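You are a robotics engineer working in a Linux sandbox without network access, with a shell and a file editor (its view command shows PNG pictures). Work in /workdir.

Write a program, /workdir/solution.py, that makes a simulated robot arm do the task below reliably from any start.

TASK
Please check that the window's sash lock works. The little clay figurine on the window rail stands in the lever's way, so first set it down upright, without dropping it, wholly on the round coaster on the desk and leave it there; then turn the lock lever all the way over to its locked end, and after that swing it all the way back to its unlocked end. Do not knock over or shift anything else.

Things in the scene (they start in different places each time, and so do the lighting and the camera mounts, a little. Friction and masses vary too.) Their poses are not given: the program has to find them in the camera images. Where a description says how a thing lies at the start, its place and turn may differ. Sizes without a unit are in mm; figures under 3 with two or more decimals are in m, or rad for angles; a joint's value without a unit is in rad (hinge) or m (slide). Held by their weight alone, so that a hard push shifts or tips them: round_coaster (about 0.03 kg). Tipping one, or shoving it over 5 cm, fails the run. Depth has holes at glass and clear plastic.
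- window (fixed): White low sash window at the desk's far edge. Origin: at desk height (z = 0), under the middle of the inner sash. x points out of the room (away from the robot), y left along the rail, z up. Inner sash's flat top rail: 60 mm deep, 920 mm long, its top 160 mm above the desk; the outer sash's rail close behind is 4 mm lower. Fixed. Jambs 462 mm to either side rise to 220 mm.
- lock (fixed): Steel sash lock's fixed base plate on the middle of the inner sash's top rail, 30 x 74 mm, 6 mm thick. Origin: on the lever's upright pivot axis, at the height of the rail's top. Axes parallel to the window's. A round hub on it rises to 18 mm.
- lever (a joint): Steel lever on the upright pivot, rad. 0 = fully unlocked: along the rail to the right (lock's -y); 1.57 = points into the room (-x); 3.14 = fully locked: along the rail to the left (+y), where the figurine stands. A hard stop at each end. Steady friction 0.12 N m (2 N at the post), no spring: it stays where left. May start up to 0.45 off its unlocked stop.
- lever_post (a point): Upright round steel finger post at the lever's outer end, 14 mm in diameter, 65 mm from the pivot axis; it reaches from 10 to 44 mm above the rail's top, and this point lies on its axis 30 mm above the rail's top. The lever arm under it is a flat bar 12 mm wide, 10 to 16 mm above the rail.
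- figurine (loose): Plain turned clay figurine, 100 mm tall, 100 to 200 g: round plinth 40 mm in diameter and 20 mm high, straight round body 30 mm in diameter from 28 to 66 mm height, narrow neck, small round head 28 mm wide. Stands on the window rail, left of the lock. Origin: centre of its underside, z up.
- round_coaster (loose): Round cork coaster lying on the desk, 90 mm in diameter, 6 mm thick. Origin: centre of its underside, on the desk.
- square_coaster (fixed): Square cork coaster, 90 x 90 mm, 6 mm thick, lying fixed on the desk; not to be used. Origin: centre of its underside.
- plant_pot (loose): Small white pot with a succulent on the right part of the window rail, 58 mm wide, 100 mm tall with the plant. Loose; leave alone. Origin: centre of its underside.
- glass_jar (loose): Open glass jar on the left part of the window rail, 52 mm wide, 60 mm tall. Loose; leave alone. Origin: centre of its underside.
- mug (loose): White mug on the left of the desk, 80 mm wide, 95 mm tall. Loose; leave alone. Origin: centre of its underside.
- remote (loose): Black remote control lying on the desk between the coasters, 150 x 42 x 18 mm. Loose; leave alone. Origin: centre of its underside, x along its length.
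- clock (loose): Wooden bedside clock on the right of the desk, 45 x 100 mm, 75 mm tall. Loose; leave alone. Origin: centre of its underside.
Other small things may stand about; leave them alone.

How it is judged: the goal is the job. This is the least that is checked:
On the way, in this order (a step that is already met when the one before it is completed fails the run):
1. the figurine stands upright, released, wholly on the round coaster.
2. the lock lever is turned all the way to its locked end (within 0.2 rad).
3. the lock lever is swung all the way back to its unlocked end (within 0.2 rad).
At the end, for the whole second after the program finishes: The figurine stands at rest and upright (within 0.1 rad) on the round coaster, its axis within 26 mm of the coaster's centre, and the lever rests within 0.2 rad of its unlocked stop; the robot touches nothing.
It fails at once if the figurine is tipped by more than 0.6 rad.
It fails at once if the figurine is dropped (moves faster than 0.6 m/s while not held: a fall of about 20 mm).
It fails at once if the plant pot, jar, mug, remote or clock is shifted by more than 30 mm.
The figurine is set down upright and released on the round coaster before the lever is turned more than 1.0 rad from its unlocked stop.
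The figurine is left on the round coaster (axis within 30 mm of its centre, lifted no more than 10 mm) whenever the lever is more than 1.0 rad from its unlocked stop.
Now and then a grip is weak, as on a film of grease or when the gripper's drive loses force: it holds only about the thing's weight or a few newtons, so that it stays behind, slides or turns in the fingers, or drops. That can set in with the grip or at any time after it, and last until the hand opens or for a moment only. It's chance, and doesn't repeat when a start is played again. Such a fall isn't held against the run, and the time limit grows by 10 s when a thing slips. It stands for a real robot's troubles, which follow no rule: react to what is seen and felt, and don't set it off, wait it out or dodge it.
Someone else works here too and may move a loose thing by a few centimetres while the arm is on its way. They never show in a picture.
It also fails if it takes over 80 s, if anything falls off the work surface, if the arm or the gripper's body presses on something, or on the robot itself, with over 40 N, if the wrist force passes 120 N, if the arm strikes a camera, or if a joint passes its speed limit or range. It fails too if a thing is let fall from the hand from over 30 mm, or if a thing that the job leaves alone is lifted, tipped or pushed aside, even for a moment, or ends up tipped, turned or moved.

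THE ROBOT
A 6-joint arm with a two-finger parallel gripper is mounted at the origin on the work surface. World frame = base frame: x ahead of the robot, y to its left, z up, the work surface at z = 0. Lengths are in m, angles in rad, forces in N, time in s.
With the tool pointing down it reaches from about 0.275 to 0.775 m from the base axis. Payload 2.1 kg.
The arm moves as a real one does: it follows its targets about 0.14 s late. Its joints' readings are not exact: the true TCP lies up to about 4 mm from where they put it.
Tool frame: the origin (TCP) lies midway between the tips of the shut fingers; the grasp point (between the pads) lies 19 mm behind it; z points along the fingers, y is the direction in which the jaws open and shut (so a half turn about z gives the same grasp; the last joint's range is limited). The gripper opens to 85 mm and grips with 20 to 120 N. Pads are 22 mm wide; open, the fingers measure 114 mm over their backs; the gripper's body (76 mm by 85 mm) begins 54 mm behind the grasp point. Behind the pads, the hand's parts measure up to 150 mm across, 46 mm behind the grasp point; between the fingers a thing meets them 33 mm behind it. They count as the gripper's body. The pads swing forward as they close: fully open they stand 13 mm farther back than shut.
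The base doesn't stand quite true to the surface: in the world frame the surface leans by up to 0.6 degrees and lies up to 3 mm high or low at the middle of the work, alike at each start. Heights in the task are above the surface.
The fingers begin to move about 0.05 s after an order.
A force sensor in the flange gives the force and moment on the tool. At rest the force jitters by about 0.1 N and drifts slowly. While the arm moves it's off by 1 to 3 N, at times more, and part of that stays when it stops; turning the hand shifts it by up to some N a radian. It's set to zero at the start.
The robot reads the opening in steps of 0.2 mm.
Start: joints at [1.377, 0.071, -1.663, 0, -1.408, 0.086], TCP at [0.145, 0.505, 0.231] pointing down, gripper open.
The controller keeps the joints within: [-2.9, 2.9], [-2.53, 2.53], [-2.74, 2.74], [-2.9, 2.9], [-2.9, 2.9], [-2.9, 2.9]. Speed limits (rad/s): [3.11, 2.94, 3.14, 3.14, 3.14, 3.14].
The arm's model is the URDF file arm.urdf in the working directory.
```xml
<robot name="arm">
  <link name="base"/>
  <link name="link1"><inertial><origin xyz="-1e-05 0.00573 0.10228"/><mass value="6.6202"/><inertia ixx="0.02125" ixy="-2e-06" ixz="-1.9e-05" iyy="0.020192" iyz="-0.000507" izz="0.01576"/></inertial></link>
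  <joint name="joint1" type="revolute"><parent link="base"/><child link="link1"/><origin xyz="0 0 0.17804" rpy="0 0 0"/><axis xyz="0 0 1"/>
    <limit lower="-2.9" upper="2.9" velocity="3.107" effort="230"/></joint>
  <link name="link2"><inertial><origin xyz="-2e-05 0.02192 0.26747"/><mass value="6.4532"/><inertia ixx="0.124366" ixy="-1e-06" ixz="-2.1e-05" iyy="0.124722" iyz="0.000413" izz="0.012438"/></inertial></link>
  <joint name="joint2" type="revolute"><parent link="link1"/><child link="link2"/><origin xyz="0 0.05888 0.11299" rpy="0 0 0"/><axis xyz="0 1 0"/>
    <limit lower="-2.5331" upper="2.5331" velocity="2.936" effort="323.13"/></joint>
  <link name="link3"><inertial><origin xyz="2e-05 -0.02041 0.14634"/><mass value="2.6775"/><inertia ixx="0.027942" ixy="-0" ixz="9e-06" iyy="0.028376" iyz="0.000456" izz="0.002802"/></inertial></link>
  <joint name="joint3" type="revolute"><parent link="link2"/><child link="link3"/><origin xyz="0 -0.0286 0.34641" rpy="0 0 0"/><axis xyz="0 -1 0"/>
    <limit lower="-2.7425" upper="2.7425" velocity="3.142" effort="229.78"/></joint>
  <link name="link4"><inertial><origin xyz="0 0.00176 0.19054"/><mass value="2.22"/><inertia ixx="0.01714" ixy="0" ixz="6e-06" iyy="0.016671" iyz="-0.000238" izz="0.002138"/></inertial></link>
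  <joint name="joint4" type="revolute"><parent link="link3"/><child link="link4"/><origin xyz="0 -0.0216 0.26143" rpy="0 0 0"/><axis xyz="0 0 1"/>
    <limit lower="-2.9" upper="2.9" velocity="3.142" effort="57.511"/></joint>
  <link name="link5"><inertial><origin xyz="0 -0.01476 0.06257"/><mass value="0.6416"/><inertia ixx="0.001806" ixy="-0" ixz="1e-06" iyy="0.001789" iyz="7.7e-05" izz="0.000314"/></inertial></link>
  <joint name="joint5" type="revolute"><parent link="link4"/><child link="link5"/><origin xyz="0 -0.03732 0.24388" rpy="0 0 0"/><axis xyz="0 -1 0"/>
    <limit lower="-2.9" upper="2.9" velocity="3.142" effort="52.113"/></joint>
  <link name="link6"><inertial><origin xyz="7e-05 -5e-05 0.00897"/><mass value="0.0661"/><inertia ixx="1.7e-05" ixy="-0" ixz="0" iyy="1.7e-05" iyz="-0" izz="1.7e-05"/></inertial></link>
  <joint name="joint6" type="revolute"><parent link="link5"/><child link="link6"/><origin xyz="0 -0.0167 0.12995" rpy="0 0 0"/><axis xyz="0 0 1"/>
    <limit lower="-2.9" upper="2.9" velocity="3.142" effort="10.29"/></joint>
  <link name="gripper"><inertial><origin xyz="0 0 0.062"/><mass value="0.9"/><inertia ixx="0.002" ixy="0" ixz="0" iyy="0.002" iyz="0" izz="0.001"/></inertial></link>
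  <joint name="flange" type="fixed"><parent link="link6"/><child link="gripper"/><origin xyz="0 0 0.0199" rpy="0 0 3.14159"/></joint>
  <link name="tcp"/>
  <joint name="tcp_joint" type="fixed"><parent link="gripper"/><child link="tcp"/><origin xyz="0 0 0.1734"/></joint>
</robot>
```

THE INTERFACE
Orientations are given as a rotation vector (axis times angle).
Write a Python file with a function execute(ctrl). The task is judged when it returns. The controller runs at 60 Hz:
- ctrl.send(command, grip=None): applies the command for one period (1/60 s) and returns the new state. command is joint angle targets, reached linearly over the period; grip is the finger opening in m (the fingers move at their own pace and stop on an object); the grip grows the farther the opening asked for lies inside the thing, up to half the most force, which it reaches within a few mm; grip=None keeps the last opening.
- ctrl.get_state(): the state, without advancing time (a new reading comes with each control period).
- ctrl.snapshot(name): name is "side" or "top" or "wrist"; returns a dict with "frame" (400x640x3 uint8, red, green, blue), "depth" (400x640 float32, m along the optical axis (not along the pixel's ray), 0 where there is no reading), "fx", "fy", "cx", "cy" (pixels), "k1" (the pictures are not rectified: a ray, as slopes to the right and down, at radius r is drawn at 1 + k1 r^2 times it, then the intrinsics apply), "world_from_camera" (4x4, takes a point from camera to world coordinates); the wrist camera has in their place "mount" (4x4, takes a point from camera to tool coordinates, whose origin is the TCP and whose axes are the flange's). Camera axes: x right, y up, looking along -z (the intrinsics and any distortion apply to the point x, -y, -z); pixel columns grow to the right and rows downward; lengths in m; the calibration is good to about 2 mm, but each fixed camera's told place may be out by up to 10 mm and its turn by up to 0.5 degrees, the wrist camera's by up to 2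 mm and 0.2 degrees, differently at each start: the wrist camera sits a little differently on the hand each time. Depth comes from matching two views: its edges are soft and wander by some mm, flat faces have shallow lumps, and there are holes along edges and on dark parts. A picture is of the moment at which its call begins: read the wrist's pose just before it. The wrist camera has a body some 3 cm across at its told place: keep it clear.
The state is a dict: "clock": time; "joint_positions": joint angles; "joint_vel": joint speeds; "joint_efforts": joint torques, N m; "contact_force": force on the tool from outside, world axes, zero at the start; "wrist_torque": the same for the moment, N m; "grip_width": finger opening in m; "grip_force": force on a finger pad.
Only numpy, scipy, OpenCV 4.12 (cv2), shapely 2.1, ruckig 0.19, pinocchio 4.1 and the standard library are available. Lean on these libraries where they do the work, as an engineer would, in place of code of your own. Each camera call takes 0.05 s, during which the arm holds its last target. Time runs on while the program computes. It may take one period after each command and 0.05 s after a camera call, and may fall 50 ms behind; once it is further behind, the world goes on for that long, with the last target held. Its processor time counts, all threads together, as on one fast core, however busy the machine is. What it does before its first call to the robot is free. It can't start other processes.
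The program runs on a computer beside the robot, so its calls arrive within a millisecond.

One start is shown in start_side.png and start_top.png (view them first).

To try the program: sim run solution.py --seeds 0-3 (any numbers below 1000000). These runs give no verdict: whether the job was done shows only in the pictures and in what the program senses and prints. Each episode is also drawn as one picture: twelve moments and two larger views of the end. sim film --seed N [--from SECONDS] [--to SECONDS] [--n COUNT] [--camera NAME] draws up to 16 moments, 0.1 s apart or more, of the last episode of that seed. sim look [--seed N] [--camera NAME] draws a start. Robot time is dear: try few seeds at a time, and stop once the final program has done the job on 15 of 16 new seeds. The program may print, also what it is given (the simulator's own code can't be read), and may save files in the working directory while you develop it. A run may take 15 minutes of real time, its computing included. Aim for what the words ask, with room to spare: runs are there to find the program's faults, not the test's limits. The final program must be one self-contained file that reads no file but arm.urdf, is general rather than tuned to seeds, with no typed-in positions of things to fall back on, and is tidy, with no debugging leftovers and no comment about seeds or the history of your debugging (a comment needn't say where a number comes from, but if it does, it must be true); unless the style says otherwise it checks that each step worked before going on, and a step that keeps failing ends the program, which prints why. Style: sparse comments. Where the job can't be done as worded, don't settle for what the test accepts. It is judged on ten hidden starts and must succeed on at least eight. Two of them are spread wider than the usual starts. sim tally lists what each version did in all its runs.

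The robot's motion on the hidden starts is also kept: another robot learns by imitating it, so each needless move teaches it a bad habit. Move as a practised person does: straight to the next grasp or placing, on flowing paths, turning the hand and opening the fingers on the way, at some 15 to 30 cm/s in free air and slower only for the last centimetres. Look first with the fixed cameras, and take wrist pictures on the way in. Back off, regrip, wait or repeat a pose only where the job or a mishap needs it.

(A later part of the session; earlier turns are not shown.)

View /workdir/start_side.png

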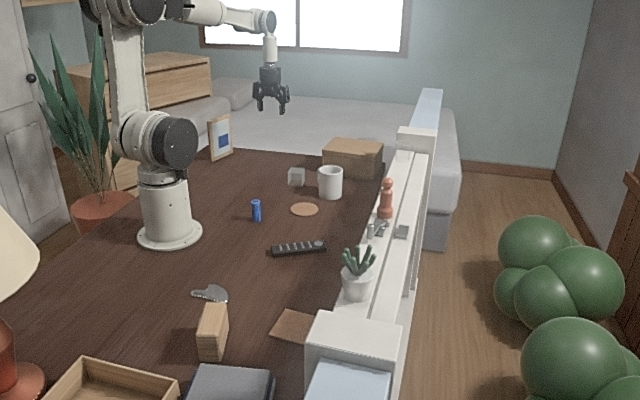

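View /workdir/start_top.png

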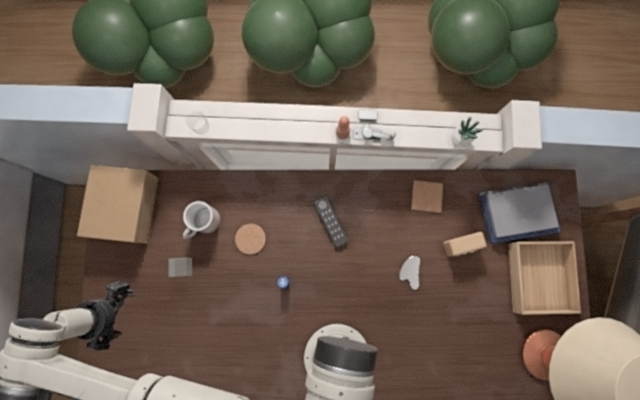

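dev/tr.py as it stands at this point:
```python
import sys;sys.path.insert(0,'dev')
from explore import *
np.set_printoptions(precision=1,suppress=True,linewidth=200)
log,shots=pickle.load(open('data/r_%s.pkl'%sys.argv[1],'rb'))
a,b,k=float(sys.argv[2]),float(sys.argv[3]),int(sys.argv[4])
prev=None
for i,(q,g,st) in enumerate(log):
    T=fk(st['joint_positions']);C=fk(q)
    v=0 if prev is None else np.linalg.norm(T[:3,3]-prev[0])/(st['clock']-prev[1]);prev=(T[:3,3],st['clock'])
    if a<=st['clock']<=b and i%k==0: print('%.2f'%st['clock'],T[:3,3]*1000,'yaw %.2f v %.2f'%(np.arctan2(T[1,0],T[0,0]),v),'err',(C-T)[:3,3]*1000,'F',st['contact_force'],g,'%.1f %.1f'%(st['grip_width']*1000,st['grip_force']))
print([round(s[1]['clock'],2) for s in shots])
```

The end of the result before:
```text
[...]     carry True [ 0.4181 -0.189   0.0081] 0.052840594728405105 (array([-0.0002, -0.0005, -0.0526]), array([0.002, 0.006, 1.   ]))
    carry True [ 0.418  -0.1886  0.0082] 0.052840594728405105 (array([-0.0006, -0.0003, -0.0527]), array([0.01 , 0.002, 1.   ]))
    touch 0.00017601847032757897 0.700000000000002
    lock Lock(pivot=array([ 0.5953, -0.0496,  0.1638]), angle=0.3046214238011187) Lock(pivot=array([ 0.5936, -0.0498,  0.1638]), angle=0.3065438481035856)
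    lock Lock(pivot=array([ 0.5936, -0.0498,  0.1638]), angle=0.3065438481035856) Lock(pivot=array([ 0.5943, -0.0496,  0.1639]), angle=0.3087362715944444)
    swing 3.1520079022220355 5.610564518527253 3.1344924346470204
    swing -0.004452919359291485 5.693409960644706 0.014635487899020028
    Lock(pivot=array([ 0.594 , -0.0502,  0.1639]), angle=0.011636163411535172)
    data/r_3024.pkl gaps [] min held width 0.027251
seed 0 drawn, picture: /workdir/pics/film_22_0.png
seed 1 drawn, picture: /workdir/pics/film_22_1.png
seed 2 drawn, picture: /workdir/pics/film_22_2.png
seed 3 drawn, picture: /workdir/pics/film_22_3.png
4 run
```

```bash
cd /workdir; python3 dev/tr.py 0b43 6 16 4; python3 dev/tr.py 3024 3.8 11 6
```

View /workdir/pics/film_22_1.png

```text
6.02 [440.2 167.9  64.9] yaw 0.70 v 0.02 err [-0.2 -0.1 -2.2] F [ 5.1 -2.3 -1.3] 0.0 27.3 59.1
6.08 [440.1 167.8  64.1] yaw 0.70 v 0.01 err [-0.2 -0.   0.1] F [ 1.7 -2.4 21.8] 0.052 27.3 61.6
6.15 [440.2 167.9  64. ] yaw 0.70 v 0.00 err [-0.3 -0.1  0.2] F [ 5.3 -2.4 -0.2] 0.052 30.7 0.0
6.22 [440.3 167.9  64. ] yaw 0.70 v 0.00 err [-0.3 -0.1  0.3] F [ 5.  -2.6  0.1] 0.052 40.5 0.0
6.28 [440.3 167.9  64. ] yaw 0.70 v 0.00 err [-0.3 -0.1  0.3] F [ 5.  -2.4  0. ] 0.052 50.4 0.0
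6.35 [440.2 167.8  64. ] yaw 0.70 v 0.00 err [-0.2 -0.1  0.3] F [ 5.3 -2.4  0.2] 0.052 52.0 0.0
6.42 [440.1 167.8  64. ] yaw 0.70 v 0.00 err [-0.1 -0.   0.4] F [ 5.2 -2.4 -0.1] 0.052 52.0 0.0
6.48 [440.  167.7  64. ] yaw 0.70 v 0.00 err [-0.   0.   1.6] F [ 5.2 -2.4  0.1] 0.052 52.0 0.0
6.55 [439.6 167.6  64.2] yaw 0.70 v 0.01 err [0.3 0.2 5. ] F [ 5.1 -2.7 -0.2] 0.052 52.0 0.0
6.62 [438.9 167.2  65.6] yaw 0.70 v 0.03 err [ 1.   0.5 10.4] F [ 5.  -2.2 -0.7] 0.052 52.0 0.0
6.68 [438.7 167.1  69.7] yaw 0.70 v 0.08 err [ 1.3  0.7 16.1] F [ 5.8 -2.7 -1. ] 0.052 52.0 0.0
6.75 [438.9 167.2  77.2] yaw 0.70 v 0.13 err [ 1.8 -0.2 20.9] F [ 5.1 -2.7 -0.8] 0.052 52.0 0.0
6.82 [439.6 167.4  87.6] yaw 0.70 v 0.17 err [ 4.1 -2.9 23.8] F [ 5.1 -2.7 -1.2] 0.052 52.0 0.0
6.88 [441.4 166.6  99.9] yaw 0.71 v 0.20 err [ 8.3 -7.5 24.8] F [ 5.2 -2.2  0.4] 0.052 52.0 0.0
6.95 [445.3 163.9 113.2] yaw 0.73 v 0.22 err [ 13.5 -12.8  24.8] F [ 3.8 -1.8  0.1] 0.052 52.0 0.0
7.02 [451.8 158.8 126.8] yaw 0.75 v 0.25 err [ 18.7 -17.9  24.5] F [ 3.8 -1.7  0. ] 0.052 52.0 0.0
7.08 [461.1 151.  140.6] yaw 0.79 v 0.29 err [ 22.3 -21.4  24.1] F [ 4.  -1.3 -0.1] 0.052 52.0 0.0
7.15 [472.5 141.2 154.3] yaw 0.83 v 0.31 err [ 23.9 -23.1  23.7] F [ 4.2 -0.8  1.1] 0.052 52.0 0.0
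7.22 [484.9 130.2 167.7] yaw 0.88 v 0.32 err [ 24.5 -23.5  23.6] F [ 3.1 -0.5 -0.4] 0.052 52.0 0.0
7.28 [497.7 118.7 180.8] yaw 0.93 v 0.32 err [ 24.8 -23.5  22.6] F [ 3.2 -1.2 -0.6] 0.052 52.0 0.0
7.35 [510.6 107.2 193.5] yaw 0.98 v 0.32 err [ 24.8 -23.4  19.6] F [ 3.6 -0.8  0.8] 0.052 52.0 0.0
7.42 [523.7  95.8 205.1] yaw 1.03 v 0.31 err [ 24.8 -23.4  14.6] F [ 1.2 -0.3  0.6] 0.052 52.0 0.0
7.48 [536.9  84.3 214.4] yaw 1.08 v 0.29 err [ 24.7 -23.4   8.8] F [1.7 0.3 0.4] 0.052 52.0 0.0
7.55 [549.9  72.9 220.9] yaw 1.13 v 0.27 err [ 24.6 -23.3   3.4] F [2.  0.3 0.3] 0.034 50.6 0.0
7.62 [562.8  61.4 224.5] yaw 1.18 v 0.26 err [ 24.  -22.7  -0.2] F [ 0.8  0.  -0.2] 0.034 41.2 0.0
7.68 [575.4  50.1 225.8] yaw 1.23 v 0.25 err [ 21.6 -20.3  -2.6] F [-0.5 -0.1  0.5] 0.034 34.1 0.0
7.80 [594.5  32.8 224.1] yaw 1.30 v 0.18 err [ 12.9 -12.1  -8.7] F [0.4 0.3 0.6] 0.034 33.9 0.0
7.87 [601.3  26.1 220.5] yaw 1.33 v 0.14 err [  8.   -7.1 -15.3] F [-0.1 -0.   0.9] 0.034 33.9 0.0
7.98 [607.6  20.3 209.7] yaw 1.35 v 0.10 err [  0.9  -1.5 -14.2] F [-0.9 -0.3  0.4] 0.034 33.9 0.0
8.05 [608.6  19.7 203.2] yaw 1.35 v 0.10 err [ -0.2  -1.1 -12.4] F [-0.4  0.6 -0.3] 0.034 33.9 0.0
8.12 [608.2  19.5 197.2] yaw 1.34 v 0.08 err [ 0.4 -1.2 -8.2] F [-1.   0.3  0.1] 0.034 33.9 0.0
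8.18 [608.   19.3 193.1] yaw 1.34 v 0.05 err [ 0.8 -1.3 -4.3] F [-0.7  0.3 -0.1] 0.034 33.9 0.0
8.25 [608.3  19.  191.1] yaw 1.34 v 0.02 err [ 0.7 -1.2 -2.2] F [-0.8 -0.2  0.2] 0.034 33.9 0.0
8.32 [608.7  18.6 190.3] yaw 1.35 v 0.01 err [ 0.5 -1.  -1.4] F [-0.8  0.3  0.5] 0.0155 33.9 0.0
8.38 [608.8  18.2 189.7] yaw 1.36 v 0.01 err [ 0.5 -0.7 -0.8] F [-1.1  0.3  0.3] 0.0155 25.6 0.0
8.45 [608.8  17.8 189.2] yaw 1.36 v 0.01 err [ 0.5 -0.3 -0.3] F [-1.   0.4  0.5] 0.0155 16.3 0.0
8.52 [608.9  17.6 189. ] yaw 1.37 v 0.00 err [ 0.4 -0.1 -0.1] F [-1.   0.4  0.1] 0.0155 15.6 0.0
8.58 [609.   17.6 188.9] yaw 1.37 v 0.00 err [ 0.2 -0.  -0. ] F [-0.8  0.6  0.1] 0.0155 15.6 0.0
8.65 [609.1  17.5 189. ] yaw 1.37 v 0.00 err [-0.4  0.1 -0.1] F [-0.8  0.2  0. ] 0.0155 15.6 0.0
8.72 [609.2  17.5 189. ] yaw 1.36 v 0.00 err [-1.6  0.3 -0.1] F [-0.7  0.2  0.4] 0.0155 15.6 0.0
8.78 [608.8  17.5 188.7] yaw 1.35 v 0.01 err [-3.3  0.9  0.2] F [0.1 0.4 0.2] 0.0155 15.6 0.0
8.85 [607.5  17.5 188.4] yaw 1.33 v 0.02 err [-4.9  1.7  0.5] F [1.2 1.1 0.9] 0.0155 15.6 0.9
8.92 [605.6  18.1 188.4] yaw 1.29 v 0.04 err [-6.6  2.5  0.5] F [2.  0.6 0.1] 0.0155 15.6 0.9
8.98 [602.7  18.9 188.4] yaw 1.25 v 0.05 err [-8.   3.4  0.5] F [ 2.5 -0.1  0.1] 0.0155 15.6 0.9
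9.05 [599.   20.2 188.4] yaw 1.19 v 0.06 err [-9.2  4.7  0.5] F [ 2.7 -1.2 -0.7] 0.0155 15.6 1.0
9.12 [594.7  22.1 188.4] yaw 1.11 v 0.08 err [-10.3   6.3   0.5] F [ 3.5 -2.  -0.6] 0.0155 15.6 1.0
9.18 [589.7  24.7 188.4] yaw 1.03 v 0.09 err [-10.8   8.2   0.5] F [ 4.4 -3.1 -1.4] 0.0155 15.6 1.1
9.25 [584.4  28.2 188.4] yaw 0.93 v 0.10 err [-10.6   9.9   0.5] F [ 4.8 -4.  -2.1] 0.0155 15.6 1.1
9.32 [579.   32.6 188.5] yaw 0.82 v 0.11 err [-9.8 11.3  0.4] F [ 5.3 -4.6 -2.2] 0.0155 15.6 1.1
9.38 [574.   37.8 188.7] yaw 0.71 v 0.11 err [-8.7 12.4  0.2] F [ 5.6 -5.8 -1.5] 0.0155 15.6 1.2
9.45 [569.6  43.5 188.9] yaw 0.60 v 0.11 err [-7.4 13.3  0. ] F [ 6.2 -6.5 -0.8] 0.0155 15.6 1.2
9.52 [565.7  49.8 189. ] yaw 0.49 v 0.11 err [-5.9 14.  -0.1] F [ 5.5 -7.4 -1.4] 0.0155 15.6 1.2
9.58 [562.6  56.4 189. ] yaw 0.38 v 0.11 err [-4.4 14.6 -0.1] F [ 6.6 -8.6 -0.6] 0.0155 15.6 1.2
9.65 [560.2  63.4 189.1] yaw 0.26 v 0.11 err [-2.7 15.  -0.2] F [  6.9 -10.4  -0. ] 0.0155 15.6 1.2
9.72 [558.7  70.6 189.1] yaw 0.15 v 0.11 err [-1.1 15.1 -0.2] F [  5.5 -10.6  -0.7] 0.0155 15.6 1.2
9.78 [557.8  77.8 189.1] yaw 0.04 v 0.11 err [ 0.7 15.2 -0.2] F [  7.3 -11.    0.8] 0.0155 15.6 1.1
9.85 [557.9  85.2 189.2] yaw -0.08 v 0.11 err [ 2.4 15.  -0.3] F [  5.9 -12.2   0.2] 0.0155 15.6 1.2
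9.92 [558.9  92.5 189.3] yaw -0.19 v 0.11 err [ 3.9 14.6 -0.4] F [  5.4 -12.6  -0.5] 0.0155 15.6 1.2
9.98 [560.6  99.6 189.3] yaw -0.30 v 0.11 err [ 5.5 14.1 -0.4] F [  4.2 -13.1  -0.2] 0.0155 15.6 1.2
10.05 [563.2 106.5 189.3] yaw -0.42 v 0.11 err [ 7.  13.3 -0.4] F [  4.6 -13.7   0.4] 0.0155 15.6 1.2
10.12 [566.5 113.  189.3] yaw -0.53 v 0.11 err [ 8.4 12.4 -0.4] F [  5.3 -15.6  -0.3] 0.0155 15.6 1.2
10.18 [570.5 119.2 189.3] yaw -0.64 v 0.11 err [ 9.7 11.4 -0.4] F [  3.3 -15.3   0.9] 0.0155 15.6 1.2
10.25 [575.3 124.8 189.3] yaw -0.76 v 0.11 err [10.8 10.2 -0.4] F [  1.6 -16.5   1.2] 0.0155 15.6 1.2
10.32 [580.6 129.9 189.3] yaw -0.87 v 0.11 err [11.7  8.8 -0.4] F [  1.9 -18.    1. ] 0.0155 15.6 1.2
10.38 [586.4 134.3 189.3] yaw -0.98 v 0.11 err [12.2  7.3 -0.4] F [  1.2 -18.    0.9] 0.0155 15.6 1.2
10.45 [592.5 138.1 189.2] yaw -1.09 v 0.11 err [11.8  5.5 -0.3] F [  0.5 -17.7   1.2] 0.0155 15.6 1.1
10.52 [598.5 140.9 189.1] yaw -1.19 v 0.10 err [10.8  4.  -0.2] F [  0.3 -19.5   1.9] 0.0155 15.6 1.1
10.58 [604.1 142.8 188.9] yaw -1.28 v 0.09 err [ 9.5  2.7 -0. ] F [ -0.5 -19.7   2.5] 0.0155 15.6 1.1
10.65 [609.  144.3 188.7] yaw -1.36 v 0.07 err [8.1 1.6 0.2] F [ -0.2 -21.5   1.6] 0.0155 15.6 0.9
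10.72 [613.1 145.3 188.5] yaw -1.43 v 0.06 err [6.6 0.8 0.4] F [ -1.4 -21.5   2.3] 0.0155 15.6 0.9
10.78 [616.5 145.8 188.5] yaw -1.48 v 0.05 err [5.  0.4 0.4] F [ -2.6 -21.6   1.4] 0.0155 15.6 0.9
10.85 [619.1 146.  188.5] yaw -1.52 v 0.03 err [3.5 0.2 0.4] F [ -2.7 -21.3   0.9] 0.0155 15.6 0.9
10.92 [620.9 146.1 188.5] yaw -1.55 v 0.02 err [2.6 0.1 0.4] F [ -2.2 -21.2   0.7] 0.0155 15.6 0.9
10.98 [622.1 146.1 188.6] yaw -1.57 v 0.02 err [2.2 0.  0.3] F [ -2.7 -21.4   0. ] 0.0155 15.6 0.9
11.05 [623.1 146.1 188.6] yaw -1.58 v 0.01 err [2.1 0.  0.3] F [ -2.8 -21.1  -0.9] 0.0155 15.6 0.9
11.12 [624.  146.1 188.7] yaw -1.60 v 0.01 err [ 2.  -0.1  0.2] F [ -3.9 -21.3  -1.6] 0.0155 15.6 0.9
11.18 [625.  146.1 188.8] yaw -1.61 v 0.01 err [ 1.9 -0.1  0.1] F [ -3.8 -20.6  -1.9] 0.0155 15.6 0.9
11.25 [625.9 146.1 188.8] yaw -1.63 v 0.01 err [ 1.9 -0.2  0.1] F [ -3.9 -20.7  -1.4] 0.0155 15.6 0.9
11.32 [626.8 146.1 188.9] yaw -1.64 v 0.01 err [ 1.8 -0.2  0. ] F [ -4.2 -21.   -1.6] 0.0155 15.6 0.9
11.38 [627.7 146.  188.9] yaw -1.65 v 0.01 err [ 1.8 -0.2  0.1] F [ -4.3 -20.6  -1.4] 0.0155 15.6 0.9
11.45 [628.1 145.9 188.8] yaw -1.67 v 0.00 err [ 2.3 -0.2  0.1] F [ -9.  -19.8  -0.1] 0.0155 15.6 3.3
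11.57 [628.1 145.9 188.7] yaw -1.67 v 0.00 err [-0.1  0.   0.2] F [ -9.4 -18.7   2.1] 0.0155 15.6 3.6
11.63 [628.  145.9 188.8] yaw -1.66 v 0.00 err [-0.3  0.   0.1] F [ -7.6 -18.4   1.5] 0.0155 15.6 2.7
11.70 [628.  145.9 188.8] yaw -1.66 v 0.00 err [-1.3  0.1  0.1] F [ -5.7 -17.8   0.5] 0.0155 15.6 1.9
11.77 [627.8 146.  188.8] yaw -1.65 v 0.00 err [-3.   0.1  0.1] F [ -2.3 -19.9   0. ] 0.0155 15.6 0.2
11.83 [626.7 145.9 188.6] yaw -1.63 v 0.03 err [-4.7  0.3  0.3] F [ -1.7 -20.2  -0.2] 0.0155 15.6 0.0
11.90 [625.  145.9 188.6] yaw -1.60 v 0.03 err [-6.6  0.2  0.3] F [  1.7 -20.1  -0.7] 0.0155 15.6 1.0
11.97 [622.3 145.9 188.6] yaw -1.55 v 0.05 err [-8.3 -0.3  0.3] F [  1.7 -19.1  -1.2] 0.0155 15.6 1.0
12.03 [618.6 145.7 188.6] yaw -1.50 v 0.06 err [-9.9 -1.1  0.4] F [  2.2 -19.1  -1.3] 0.0155 15.6 1.1
12.10 [614.1 145.3 188.6] yaw -1.43 v 0.07 err [-11.4  -2.2   0.3] F [  2.9 -18.2  -1.6] 0.0155 15.6 1.1
12.17 [608.8 144.3 188.5] yaw -1.34 v 0.09 err [-12.6  -3.7   0.4] F [  3.5 -17.7  -2.4] 0.0155 15.6 1.1
12.23 [602.8 142.7 188.5] yaw -1.25 v 0.10 err [-13.2  -5.4   0.4] F [  4.3 -17.1  -1.3] 0.0155 15.6 1.1
12.30 [596.4 140.4 188.7] yaw -1.14 v 0.10 err [-12.9  -7.2   0.3] F [  5.3 -18.3  -1.8] 0.0155 15.6 1.0
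12.37 [590.1 137.3 188.9] yaw -1.03 v 0.11 err [-12.2  -8.8   0. ] F [  6.5 -16.8  -2.5] 0.0155 15.6 1.0
12.43 [584.1 133.4 189.1] yaw -0.92 v 0.11 err [-11.3 -10.2  -0.2] F [  6.6 -15.4  -1.6] 0.0155 15.6 1.0
12.50 [578.5 128.7 189.2] yaw -0.81 v 0.11 err [-10.1 -11.5  -0.3] F [  7.3 -13.9  -2.2] 0.0155 15.6 1.0
12.57 [573.5 123.4 189.2] yaw -0.70 v 0.11 err [ -8.9 -12.5  -0.3] F [  7.9 -12.1  -2. ] 0.0155 15.6 1.1
12.63 [569.1 117.6 189.3] yaw -0.58 v 0.11 err [ -7.5 -13.4  -0.4] F [  7.6 -11.9  -1.3] 0.0155 15.6 1.1
12.70 [565.4 111.2 189.3] yaw -0.47 v 0.11 err [ -6.  -14.1  -0.4] F [  8.3 -12.2  -2. ] 0.0155 15.6 1.1
12.77 [562.5 104.5 189.3] yaw -0.36 v 0.11 err [ -4.4 -14.6  -0.4] F [  8.1 -10.1  -2. ] 0.0155 15.6 1.1
12.83 [560.3  97.5 189.3] yaw -0.24 v 0.11 err [ -2.8 -14.9  -0.4] F [ 7.7 -8.8 -1.5] 0.0155 15.6 1.1
12.90 [558.9  90.3 189.4] yaw -0.13 v 0.11 err [ -1.2 -15.1  -0.5] F [ 8.2 -7.7 -2.6] 0.0155 15.6 1.0
12.97 [558.4  83.  189.4] yaw -0.02 v 0.11 err [  0.4 -15.1  -0.5] F [ 8.8 -6.9 -1.1] 0.0155 15.6 1.0
13.03 [558.7  75.7 189.4] yaw 0.10 v 0.11 err [  2.  -14.9  -0.5] F [ 8.3 -5.8 -1.6] 0.0155 15.6 1.0
13.10 [559.7  68.4 189.4] yaw 0.21 v 0.11 err [  3.7 -14.4  -0.4] F [ 8.9 -3.5 -1.3] 0.0155 15.6 1.0
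13.17 [561.5  61.3 189.5] yaw 0.32 v 0.11 err [  5.4 -13.9  -0.6] F [ 6.3 -3.4 -1.2] 0.0155 15.6 1.0
13.23 [564.2  54.5 189.5] yaw 0.44 v 0.11 err [  6.8 -13.1  -0.6] F [ 6.2 -2.1 -2.2] 0.0155 15.6 1.0
13.30 [567.7  48.1 189.5] yaw 0.55 v 0.11 err [  8.2 -12.2  -0.6] F [ 6.3 -1.5 -2.4] 0.0155 15.6 1.0
13.37 [571.9  42.1 189.5] yaw 0.66 v 0.11 err [  9.4 -11.2  -0.6] F [ 4.9 -0.1 -2.1] 0.0155 15.6 1.0
13.43 [576.7  36.6 189.5] yaw 0.78 v 0.11 err [10.4 -9.9 -0.6] F [ 3.4  0.8 -0.5] 0.0155 15.6 1.0
13.50 [582.   31.7 189.5] yaw 0.89 v 0.11 err [10.7 -8.3 -0.6] F [ 2.6  1.5 -1. ] 0.0155 15.6 1.0
13.57 [587.6  27.5 189.5] yaw 0.99 v 0.10 err [10.3 -6.6 -0.5] F [ 1.4  2.  -0. ] 0.0155 15.6 0.9
13.63 [593.   24.3 189.4] yaw 1.09 v 0.09 err [ 9.4 -5.  -0.5] F [0.1 1.8 0.3] 0.0155 15.6 0.9
13.70 [598.   21.8 189.3] yaw 1.18 v 0.08 err [ 8.2 -3.6 -0.4] F [-0.4  1.6  0.9] 0.0155 15.6 0.9
13.77 [602.4  20.  189.2] yaw 1.25 v 0.07 err [ 6.9 -2.5 -0.3] F [-1.6  1.6  2. ] 0.0155 15.6 0.9
13.83 [606.1  18.8 189. ] yaw 1.31 v 0.05 err [ 5.4 -1.8 -0.1] F [-2.7  1.1  1.3] 0.0155 15.6 0.9
13.90 [609.1  18.1 189. ] yaw 1.36 v 0.04 err [ 3.9 -1.2 -0.1] F [-3.1  1.2  1.4] 0.0155 15.6 0.9
14.02 [610.4  17.6 188.5] yaw 1.37 v 0.01 err [-1.5 -0.   0.4] F [-1.2  0.5  0. ] 0.034 15.6 0.0
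14.08 [609.6  17.5 188.6] yaw 1.37 v 0.01 err [-0.6  0.1  0.3] F [-1.2  0.4  0.3] 0.034 23.8 0.0
14.15 [609.2  17.4 189.1] yaw 1.36 v 0.01 err [-0.3  0.2 -0.2] F [-1.1  0.7 -0. ] 0.034 33.2 0.0
14.22 [609.2  17.4 189.4] yaw 1.36 v 0.00 err [-0.2  0.2 -0.5] F [-1.   0.2  0.1] 0.034 33.9 0.0
14.28 [609.1  17.4 189.4] yaw 1.36 v 0.00 err [-0.2  0.2 -0.2] F [-1.   0.3 -0.1] 0.034 33.9 0.0
14.35 [609.1  17.3 189.3] yaw 1.36 v 0.00 err [-0.2  0.2  1.5] F [-0.9  0.2  0.1] 0.034 33.9 0.0
14.42 [608.8  17.4 189.4] yaw 1.36 v 0.01 err [0.2 0.2 5.9] F [-0.6  0.4 -0.4] 0.034 33.9 0.0
14.48 [608.2  17.4 191.2] yaw 1.36 v 0.04 err [ 0.8  0.2 11.6] F [-1.   0.3 -0.7] 0.034 33.9 0.0
14.55 [608.2  17.4 196.1] yaw 1.36 v 0.09 err [ 0.8  0.1 16.5] F [-0.8  0.2 -1.2] 0.034 33.9 0.0
14.62 [608.5  17.5 204.1] yaw 1.36 v 0.13 err [ 0.5  0.1 19.2] F [-1.  -0.1 -0.9] 0.034 33.9 0.0
14.68 [608.9  17.6 214.1] yaw 1.36 v 0.16 err [ 0.1  0.  19.4] F [-1.1  0.3 -0.5] 0.034 33.9 0.0
14.75 [609.2  17.6 224.7] yaw 1.36 v 0.16 err [-0.3  0.  16.9] F [-0.9 -0.1 -0.2] 0.034 33.9 0.0
14.82 [609.5  17.6 234.3] yaw 1.36 v 0.13 err [-0.5 -0.  12.4] F [-1.2  0.4  0.3] 0.034 33.9 0.0
14.88 [609.6  17.6 241.7] yaw 1.36 v 0.10 err [-0.6 -0.1  7.2] F [-1.  -0.3 -0.3] 0.034 33.9 0.0
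14.95 [609.5  17.6 246.2] yaw 1.36 v 0.05 err [-0.6 -0.   3.2] F [-1.1  0.2 -0. ] 0.034 33.9 0.0
[0.0, 2.27, 2.62, 2.78, 3.05, 4.73, 5.03, 5.13, 5.35, 7.7, 7.87, 11.47, 13.92, 14.98]
3.85 [594.6   7.6 217.2] yaw 0.01 v 0.00 err [-0.1 -0.1 -0.5] F [-0.  -2.5 -0.2] 0.0 30.2 0.0
3.95 [594.7   7.6 217.5] yaw 0.01 v 0.00 err [-0.3 -0.1 -0.8] F [-2.5 -1.6 11.4] 0.0 27.3 58.5
4.05 [594.7   7.6 217.4] yaw 0.01 v 0.00 err [-0.3 -0.1  0.6] F [ 0.  -1.8  0.8] 0.0 27.3 59.7
4.15 [594.3   7.5 217.5] yaw 0.01 v 0.01 err [ 0.1 -0.1  7.1] F [ 0.5 -2.6 -2.8] 0.0 27.3 59.4
4.25 [593.6   7.5 221.5] yaw 0.01 v 0.07 err [ 0.9 -0.  14.6] F [ 0.4 -2.5 -3.1] 0.0 27.3 59.4
4.35 [594.1   7.5 232. ] yaw 0.01 v 0.12 err [ 0.  -0.5 15.8] F [ 0.2 -3.  -2.9] 0.0 27.3 59.4
4.45 [594.3   7.3 244.3] yaw 0.02 v 0.11 err [-3.5 -4.9 10.8] F [ 0.2 -2.1 -1.3] 0.0 27.3 59.4
4.55 [591.9   3.9 252.5] yaw 0.03 v 0.09 err [ -9.4 -12.7   4.1] F [ 1.  -1.  -1.5] 0.0 27.3 59.4
4.65 [585.3  -5.7 256. ] yaw 0.06 v 0.15 err [-15.7 -21.    0.7] F [ 1.4 -1.2 -1.5] 0.0 27.3 59.4
4.75 [573.1 -21.6 256.6] yaw 0.11 v 0.22 err [-18.8 -26.    0. ] F [ 1.3 -1.5 -2.2] 0.0 27.3 59.4
4.85 [558.9 -41.4 257.3] yaw 0.17 v 0.25 err [-19.9 -27.2  -0.7] F [ 0.4 -0.9 -3.5] 0.0 27.3 59.4
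4.95 [543.9 -62.3 257.7] yaw 0.23 v 0.26 err [-20.2 -27.3  -3.8] F [-0.5 -1.4 -2. ] 0.0 27.3 59.4
5.05 [529.  -83.4 255.8] yaw 0.29 v 0.26 err [-20.6 -27.2 -10.9] F [ 1.  -2.2 -1.8] 0.0 27.3 59.4
5.15 [ 513.9 -104.5  248.6] yaw 0.36 v 0.28 err [-20.9 -27.1 -19.5] F [ 1.  -1.7 -0.9] 0.0 27.3 59.4
5.25 [ 498.8 -125.5  235. ] yaw 0.42 v 0.31 err [-21.  -27.1 -25.4] F [ 1.1 -2.9 -1. ] 0.0 27.3 59.4
5.40 [ 475.4 -157.6  206.4] yaw 0.52 v 0.34 err [-20.4 -26.3 -26.9] F [ 0.8 -1.8 -2. ] 0.0 27.3 59.4
5.50 [ 460.7 -177.6  187.3] yaw 0.58 v 0.31 err [-18.2 -23.8 -27.8] F [ 0.5 -1.5 -2. ] 0.0 27.3 59.4
5.60 [ 447.7 -196.   167.6] yaw 0.63 v 0.28 err [-12.6 -16.3 -28.1] F [ 0.2 -1.7 -1.7] 0.0 27.3 59.4
5.75 [ 435.5 -213.   137.9] yaw 0.68 v 0.21 err [ -4.5  -3.9 -27.9] F [ 0.5 -1.3 -1. ] 0.0 27.3 59.4
5.85 [ 432.6 -216.6  118.5] yaw 0.69 v 0.19 err [ -1.6  -0.3 -24. ] F [ 0.2 -1.5 -2.1] 0.0 27.3 59.4
5.95 [ 431.4 -217.1  101.5] yaw 0.70 v 0.15 err [ -0.5   0.2 -15.7] F [ 0.8 -1.1 -2.3] 0.0 27.3 59.4
6.05 [ 431.  -216.9   90.4] yaw 0.70 v 0.08 err [-0.   0.1 -6.2] F [ 0.3 -1.4 -1.9] 0.0 27.3 59.4
6.15 [ 430.7 -216.8   86.2] yaw 0.70 v 0.01 err [ 0.2 -0.   3.3] F [ 0.4 -1.  -2.6] 0.0 27.3 59.4
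6.25 [ 430.2 -216.6   88.4] yaw 0.70 v 0.05 err [ 0.7 -0.2 13.4] F [ 0.2 -1.  -2.7] 0.0 27.3 59.4
6.35 [ 430.1 -216.6   98.6] yaw 0.70 v 0.14 err [ 0.7 -0.2 21. ] F [ 0.2 -0.2 -3.6] 0.0 27.3 59.4
6.45 [ 430.8 -216.9  115.3] yaw 0.70 v 0.18 err [-1.6  1.9 22.9] F [ 0.9 -1.6 -2.5] 0.0 27.3 59.4
6.55 [ 429.9 -215.6  133.4] yaw 0.70 v 0.18 err [-3.7  7.9 19.6] F [ 0.3 -1.5 -2.4] 0.0 27.3 59.4
6.65 [ 427.7 -210.2  149.1] yaw 0.70 v 0.16 err [-4.5 12.2 11.7] F [ 0.7 -1.  -1.9] 0.0 27.3 59.4
6.75 [ 425.5 -201.5  159.5] yaw 0.70 v 0.12 err [-5.2 10.8  2.3] F [ 1.3 -0.8 -1. ] 0.0 27.3 59.4
6.85 [ 422.3 -193.3  161.9] yaw 0.70 v 0.07 err [-3.7  4.6 -6.2] F [ 0.6 -0.9 -1.7] 0.0 27.3 59.4
6.95 [ 419.9 -189.5  157.3] yaw 0.70 v 0.08 err [ -1.3   0.9 -14.8] F [ 0.2 -0.7 -1.7] 0.0 27.3 59.4
7.05 [ 419.4 -189.1  146.2] yaw 0.70 v 0.14 err [ -0.9   0.4 -22.2] F [ 1.  -1.  -0.7] 0.0 27.3 59.4
7.20 [ 418.3 -188.7  118.9] yaw 0.70 v 0.19 err [ -0.   -0.1 -24.6] F [ 0.3 -1.2 -1.7] 0.0 27.3 59.4
7.30 [ 418.2 -188.6   99.8] yaw 0.70 v 0.19 err [ -0.1  -0.3 -24.6] F [ 0.7 -1.2 -2.4] 0.0 27.3 59.4
7.45 [ 417.  -188.3   76. ] yaw 0.70 v 0.12 err [ 1.  -0.3 -9.2] F [ 0.3 -0.8 -2.3] 0.0 27.3 59.4
7.55 [ 417.1 -188.4   68.4] yaw 0.70 v 0.05 err [ 0.9 -0.3 -2.6] F [ 0.7 -1.2 -2.8] 0.0 27.3 59.4
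7.65 [ 417.7 -188.6   66.5] yaw 0.70 v 0.01 err [ 0.3 -0.1 -1.2] F [ 0.5 -1.3 -1.7] 0.0 27.3 59.4
7.75 [ 418.4 -188.8   66.2] yaw 0.70 v 0.01 err [-0.4  0.2 -2.3] F [ 0.5 -1.1 -1.6] 0.0 27.3 59.4
7.85 [ 418.4 -188.8   65. ] yaw 0.70 v 0.01 err [-0.4  0.2 -2.5] F [ 0.5 -1.4 -1.5] 0.0 27.3 59.4
7.95 [ 418.2 -188.7   63.3] yaw 0.70 v 0.02 err [-0.2  0.1 -2.2] F [ 0.4 -1.1 -1.5] 0.0 27.3 59.4
8.05 [ 418.1 -188.7   61.6] yaw 0.70 v 0.02 err [-0.1  0.1 -2. ] F [ 0.6 -1.3 -1.5] 0.0 27.3 59.4
8.15 [ 418.1 -188.7   60.8] yaw 0.70 v 0.01 err [-0.1  0.1  0.5] F [ 0.3 -1.  -2. ] 0.052 28.6 19.7
8.25 [ 418.1 -188.7   60.7] yaw 0.70 v 0.00 err [-0.1  0.1  0.6] F [ 0.6 -1.2 -0.2] 0.052 43.1 0.0
8.35 [ 418.  -188.7   60.7] yaw 0.70 v 0.00 err [-0.   0.1  0.6] F [ 0.6 -1.3 -0.3] 0.052 52.0 0.0
8.45 [ 417.9 -188.6   60.8] yaw 0.70 v 0.00 err [0.1 0.  0.7] F [ 0.4 -1.3 -0.4] 0.052 52.0 0.0
8.55 [ 417.7 -188.6   61.1] yaw 0.70 v 0.01 err [ 0.3 -0.   3.9] F [ 0.6 -1.5 -0.7] 0.052 52.0 0.0
8.65 [ 416.8 -188.3   63.6] yaw 0.70 v 0.04 err [ 1.2 -0.3 11.6] F [ 0.7 -0.9 -0.8] 0.052 52.0 0.0
8.75 [ 416.9 -188.3   72.2] yaw 0.70 v 0.12 err [ 1.2 -0.3 19.7] F [ 0.4 -1.  -1.7] 0.052 52.0 0.0
8.85 [ 417.6 -188.5   87.6] yaw 0.70 v 0.17 err [ 3.1  1.2 24.2] F [ 0.1 -1.2 -1.3] 0.052 52.0 0.0
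8.95 [ 420.4 -187.9  106.8] yaw 0.71 v 0.21 err [ 9.4  5.  24.9] F [ 0.3 -1.5 -0.6] 0.052 52.0 0.0
9.05 [ 428.1 -184.7  127.2] yaw 0.74 v 0.23 err [17.6  9.5 24.5] F [ 0.  -0.5 -1.2] 0.052 52.0 0.0
9.15 [ 442.3 -178.2  148. ] yaw 0.79 v 0.28 err [25.2 13.5 23.7] F [ 0.4 -1.7 -0.8] 0.052 52.0 0.0
9.25 [ 462.1 -168.8  168.4] yaw 0.86 v 0.31 err [28.8 15.4 23.2] F [-0.4 -0.9 -0.1] 0.052 52.0 0.0
9.35 [ 484.5 -157.7  187.9] yaw 0.94 v 0.32 err [29.8 15.6 20.9] F [-0.4 -0.8 -0.1] 0.052 52.0 0.0
9.45 [ 507.9 -146.4  205.5] yaw 1.03 v 0.31 err [29.5 15.5 14.2] F [-0.7 -1.5  0.5] 0.034 48.5 0.0
9.55 [ 530.9 -135.2  218. ] yaw 1.11 v 0.27 err [26.  13.7  5.4] F [-0.  -1.2  0.6] 0.034 34.8 0.0
9.70 [ 559.3 -121.   223.3] yaw 1.21 v 0.16 err [14.3  7.4 -7.1] F [ 0.1 -0.5  0.3] 0.034 33.9 0.0
9.85 [ 573.  -114.2  213.4] yaw 1.26 v 0.11 err [  2.9   1.7 -14.3] F [ 0.6 -0.5  0.2] 0.034 33.9 0.0
9.95 [ 575.2 -113.2  203.2] yaw 1.27 v 0.11 err [ -0.3   1.1 -13.1] F [ 0.5 -0.3  0.2] 0.034 33.9 0.0
10.05 [ 574.6 -112.9  193.9] yaw 1.27 v 0.07 err [ 0.9  1.  -7. ] F [-0.2  0.1 -1. ] 0.034 33.9 0.0
10.15 [ 574.8 -112.5  189.3] yaw 1.28 v 0.03 err [ 0.7  0.6 -2.5] F [-0.1 -0.4 -0.4] 0.034 33.9 0.0
10.25 [ 575.4 -112.2  188.1] yaw 1.28 v 0.01 err [ 0.1  0.4 -1.2] F [-0.2 -0.6 -0.5] 0.0155 32.5 0.0
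10.35 [ 575.6 -112.1  187.7] yaw 1.28 v 0.00 err [-0.1  0.2 -0.8] F [-0.3 -0.5 -0.3] 0.0155 18.1 0.0
10.45 [ 575.6 -112.   187.4] yaw 1.28 v 0.00 err [-0.1  0.1 -0.6] F [-0.4 -0.4 -0.2] 0.0155 15.6 0.0
10.55 [ 575.5 -111.9  187.2] yaw 1.28 v 0.00 err [-0.4  0.2 -0.3] F [-0.3 -0.2 -0.2] 0.0155 15.6 0.0
10.65 [ 575.1 -111.8  186.7] yaw 1.27 v 0.01 err [-1.8  0.6  0.2] F [-0.4 -0.2 -0.8] 0.0155 15.6 0.0
10.75 [ 573.9 -111.4  186.2] yaw 1.24 v 0.02 err [-4.2  1.5  0.7] F [ 2.4 -0.8  1.3] 0.0155 15.6 1.0
10.85 [ 570.8 -110.3  186.2] yaw 1.19 v 0.04 err [-6.3  2.8  0.7] F [ 2.8 -1.   0.8] 0.0155 15.6 1.0
10.95 [ 566.1 -108.2  186.2] yaw 1.11 v 0.06 err [-8.2  4.7  0.7] F [ 2.3 -1.9  0.3] 0.0155 15.6 1.0
[0.0, 2.53, 2.9, 3.07, 3.32, 5.33, 5.62, 7.08, 7.3, 9.58, 9.77, 13.27, 16.3, 17.37]
```

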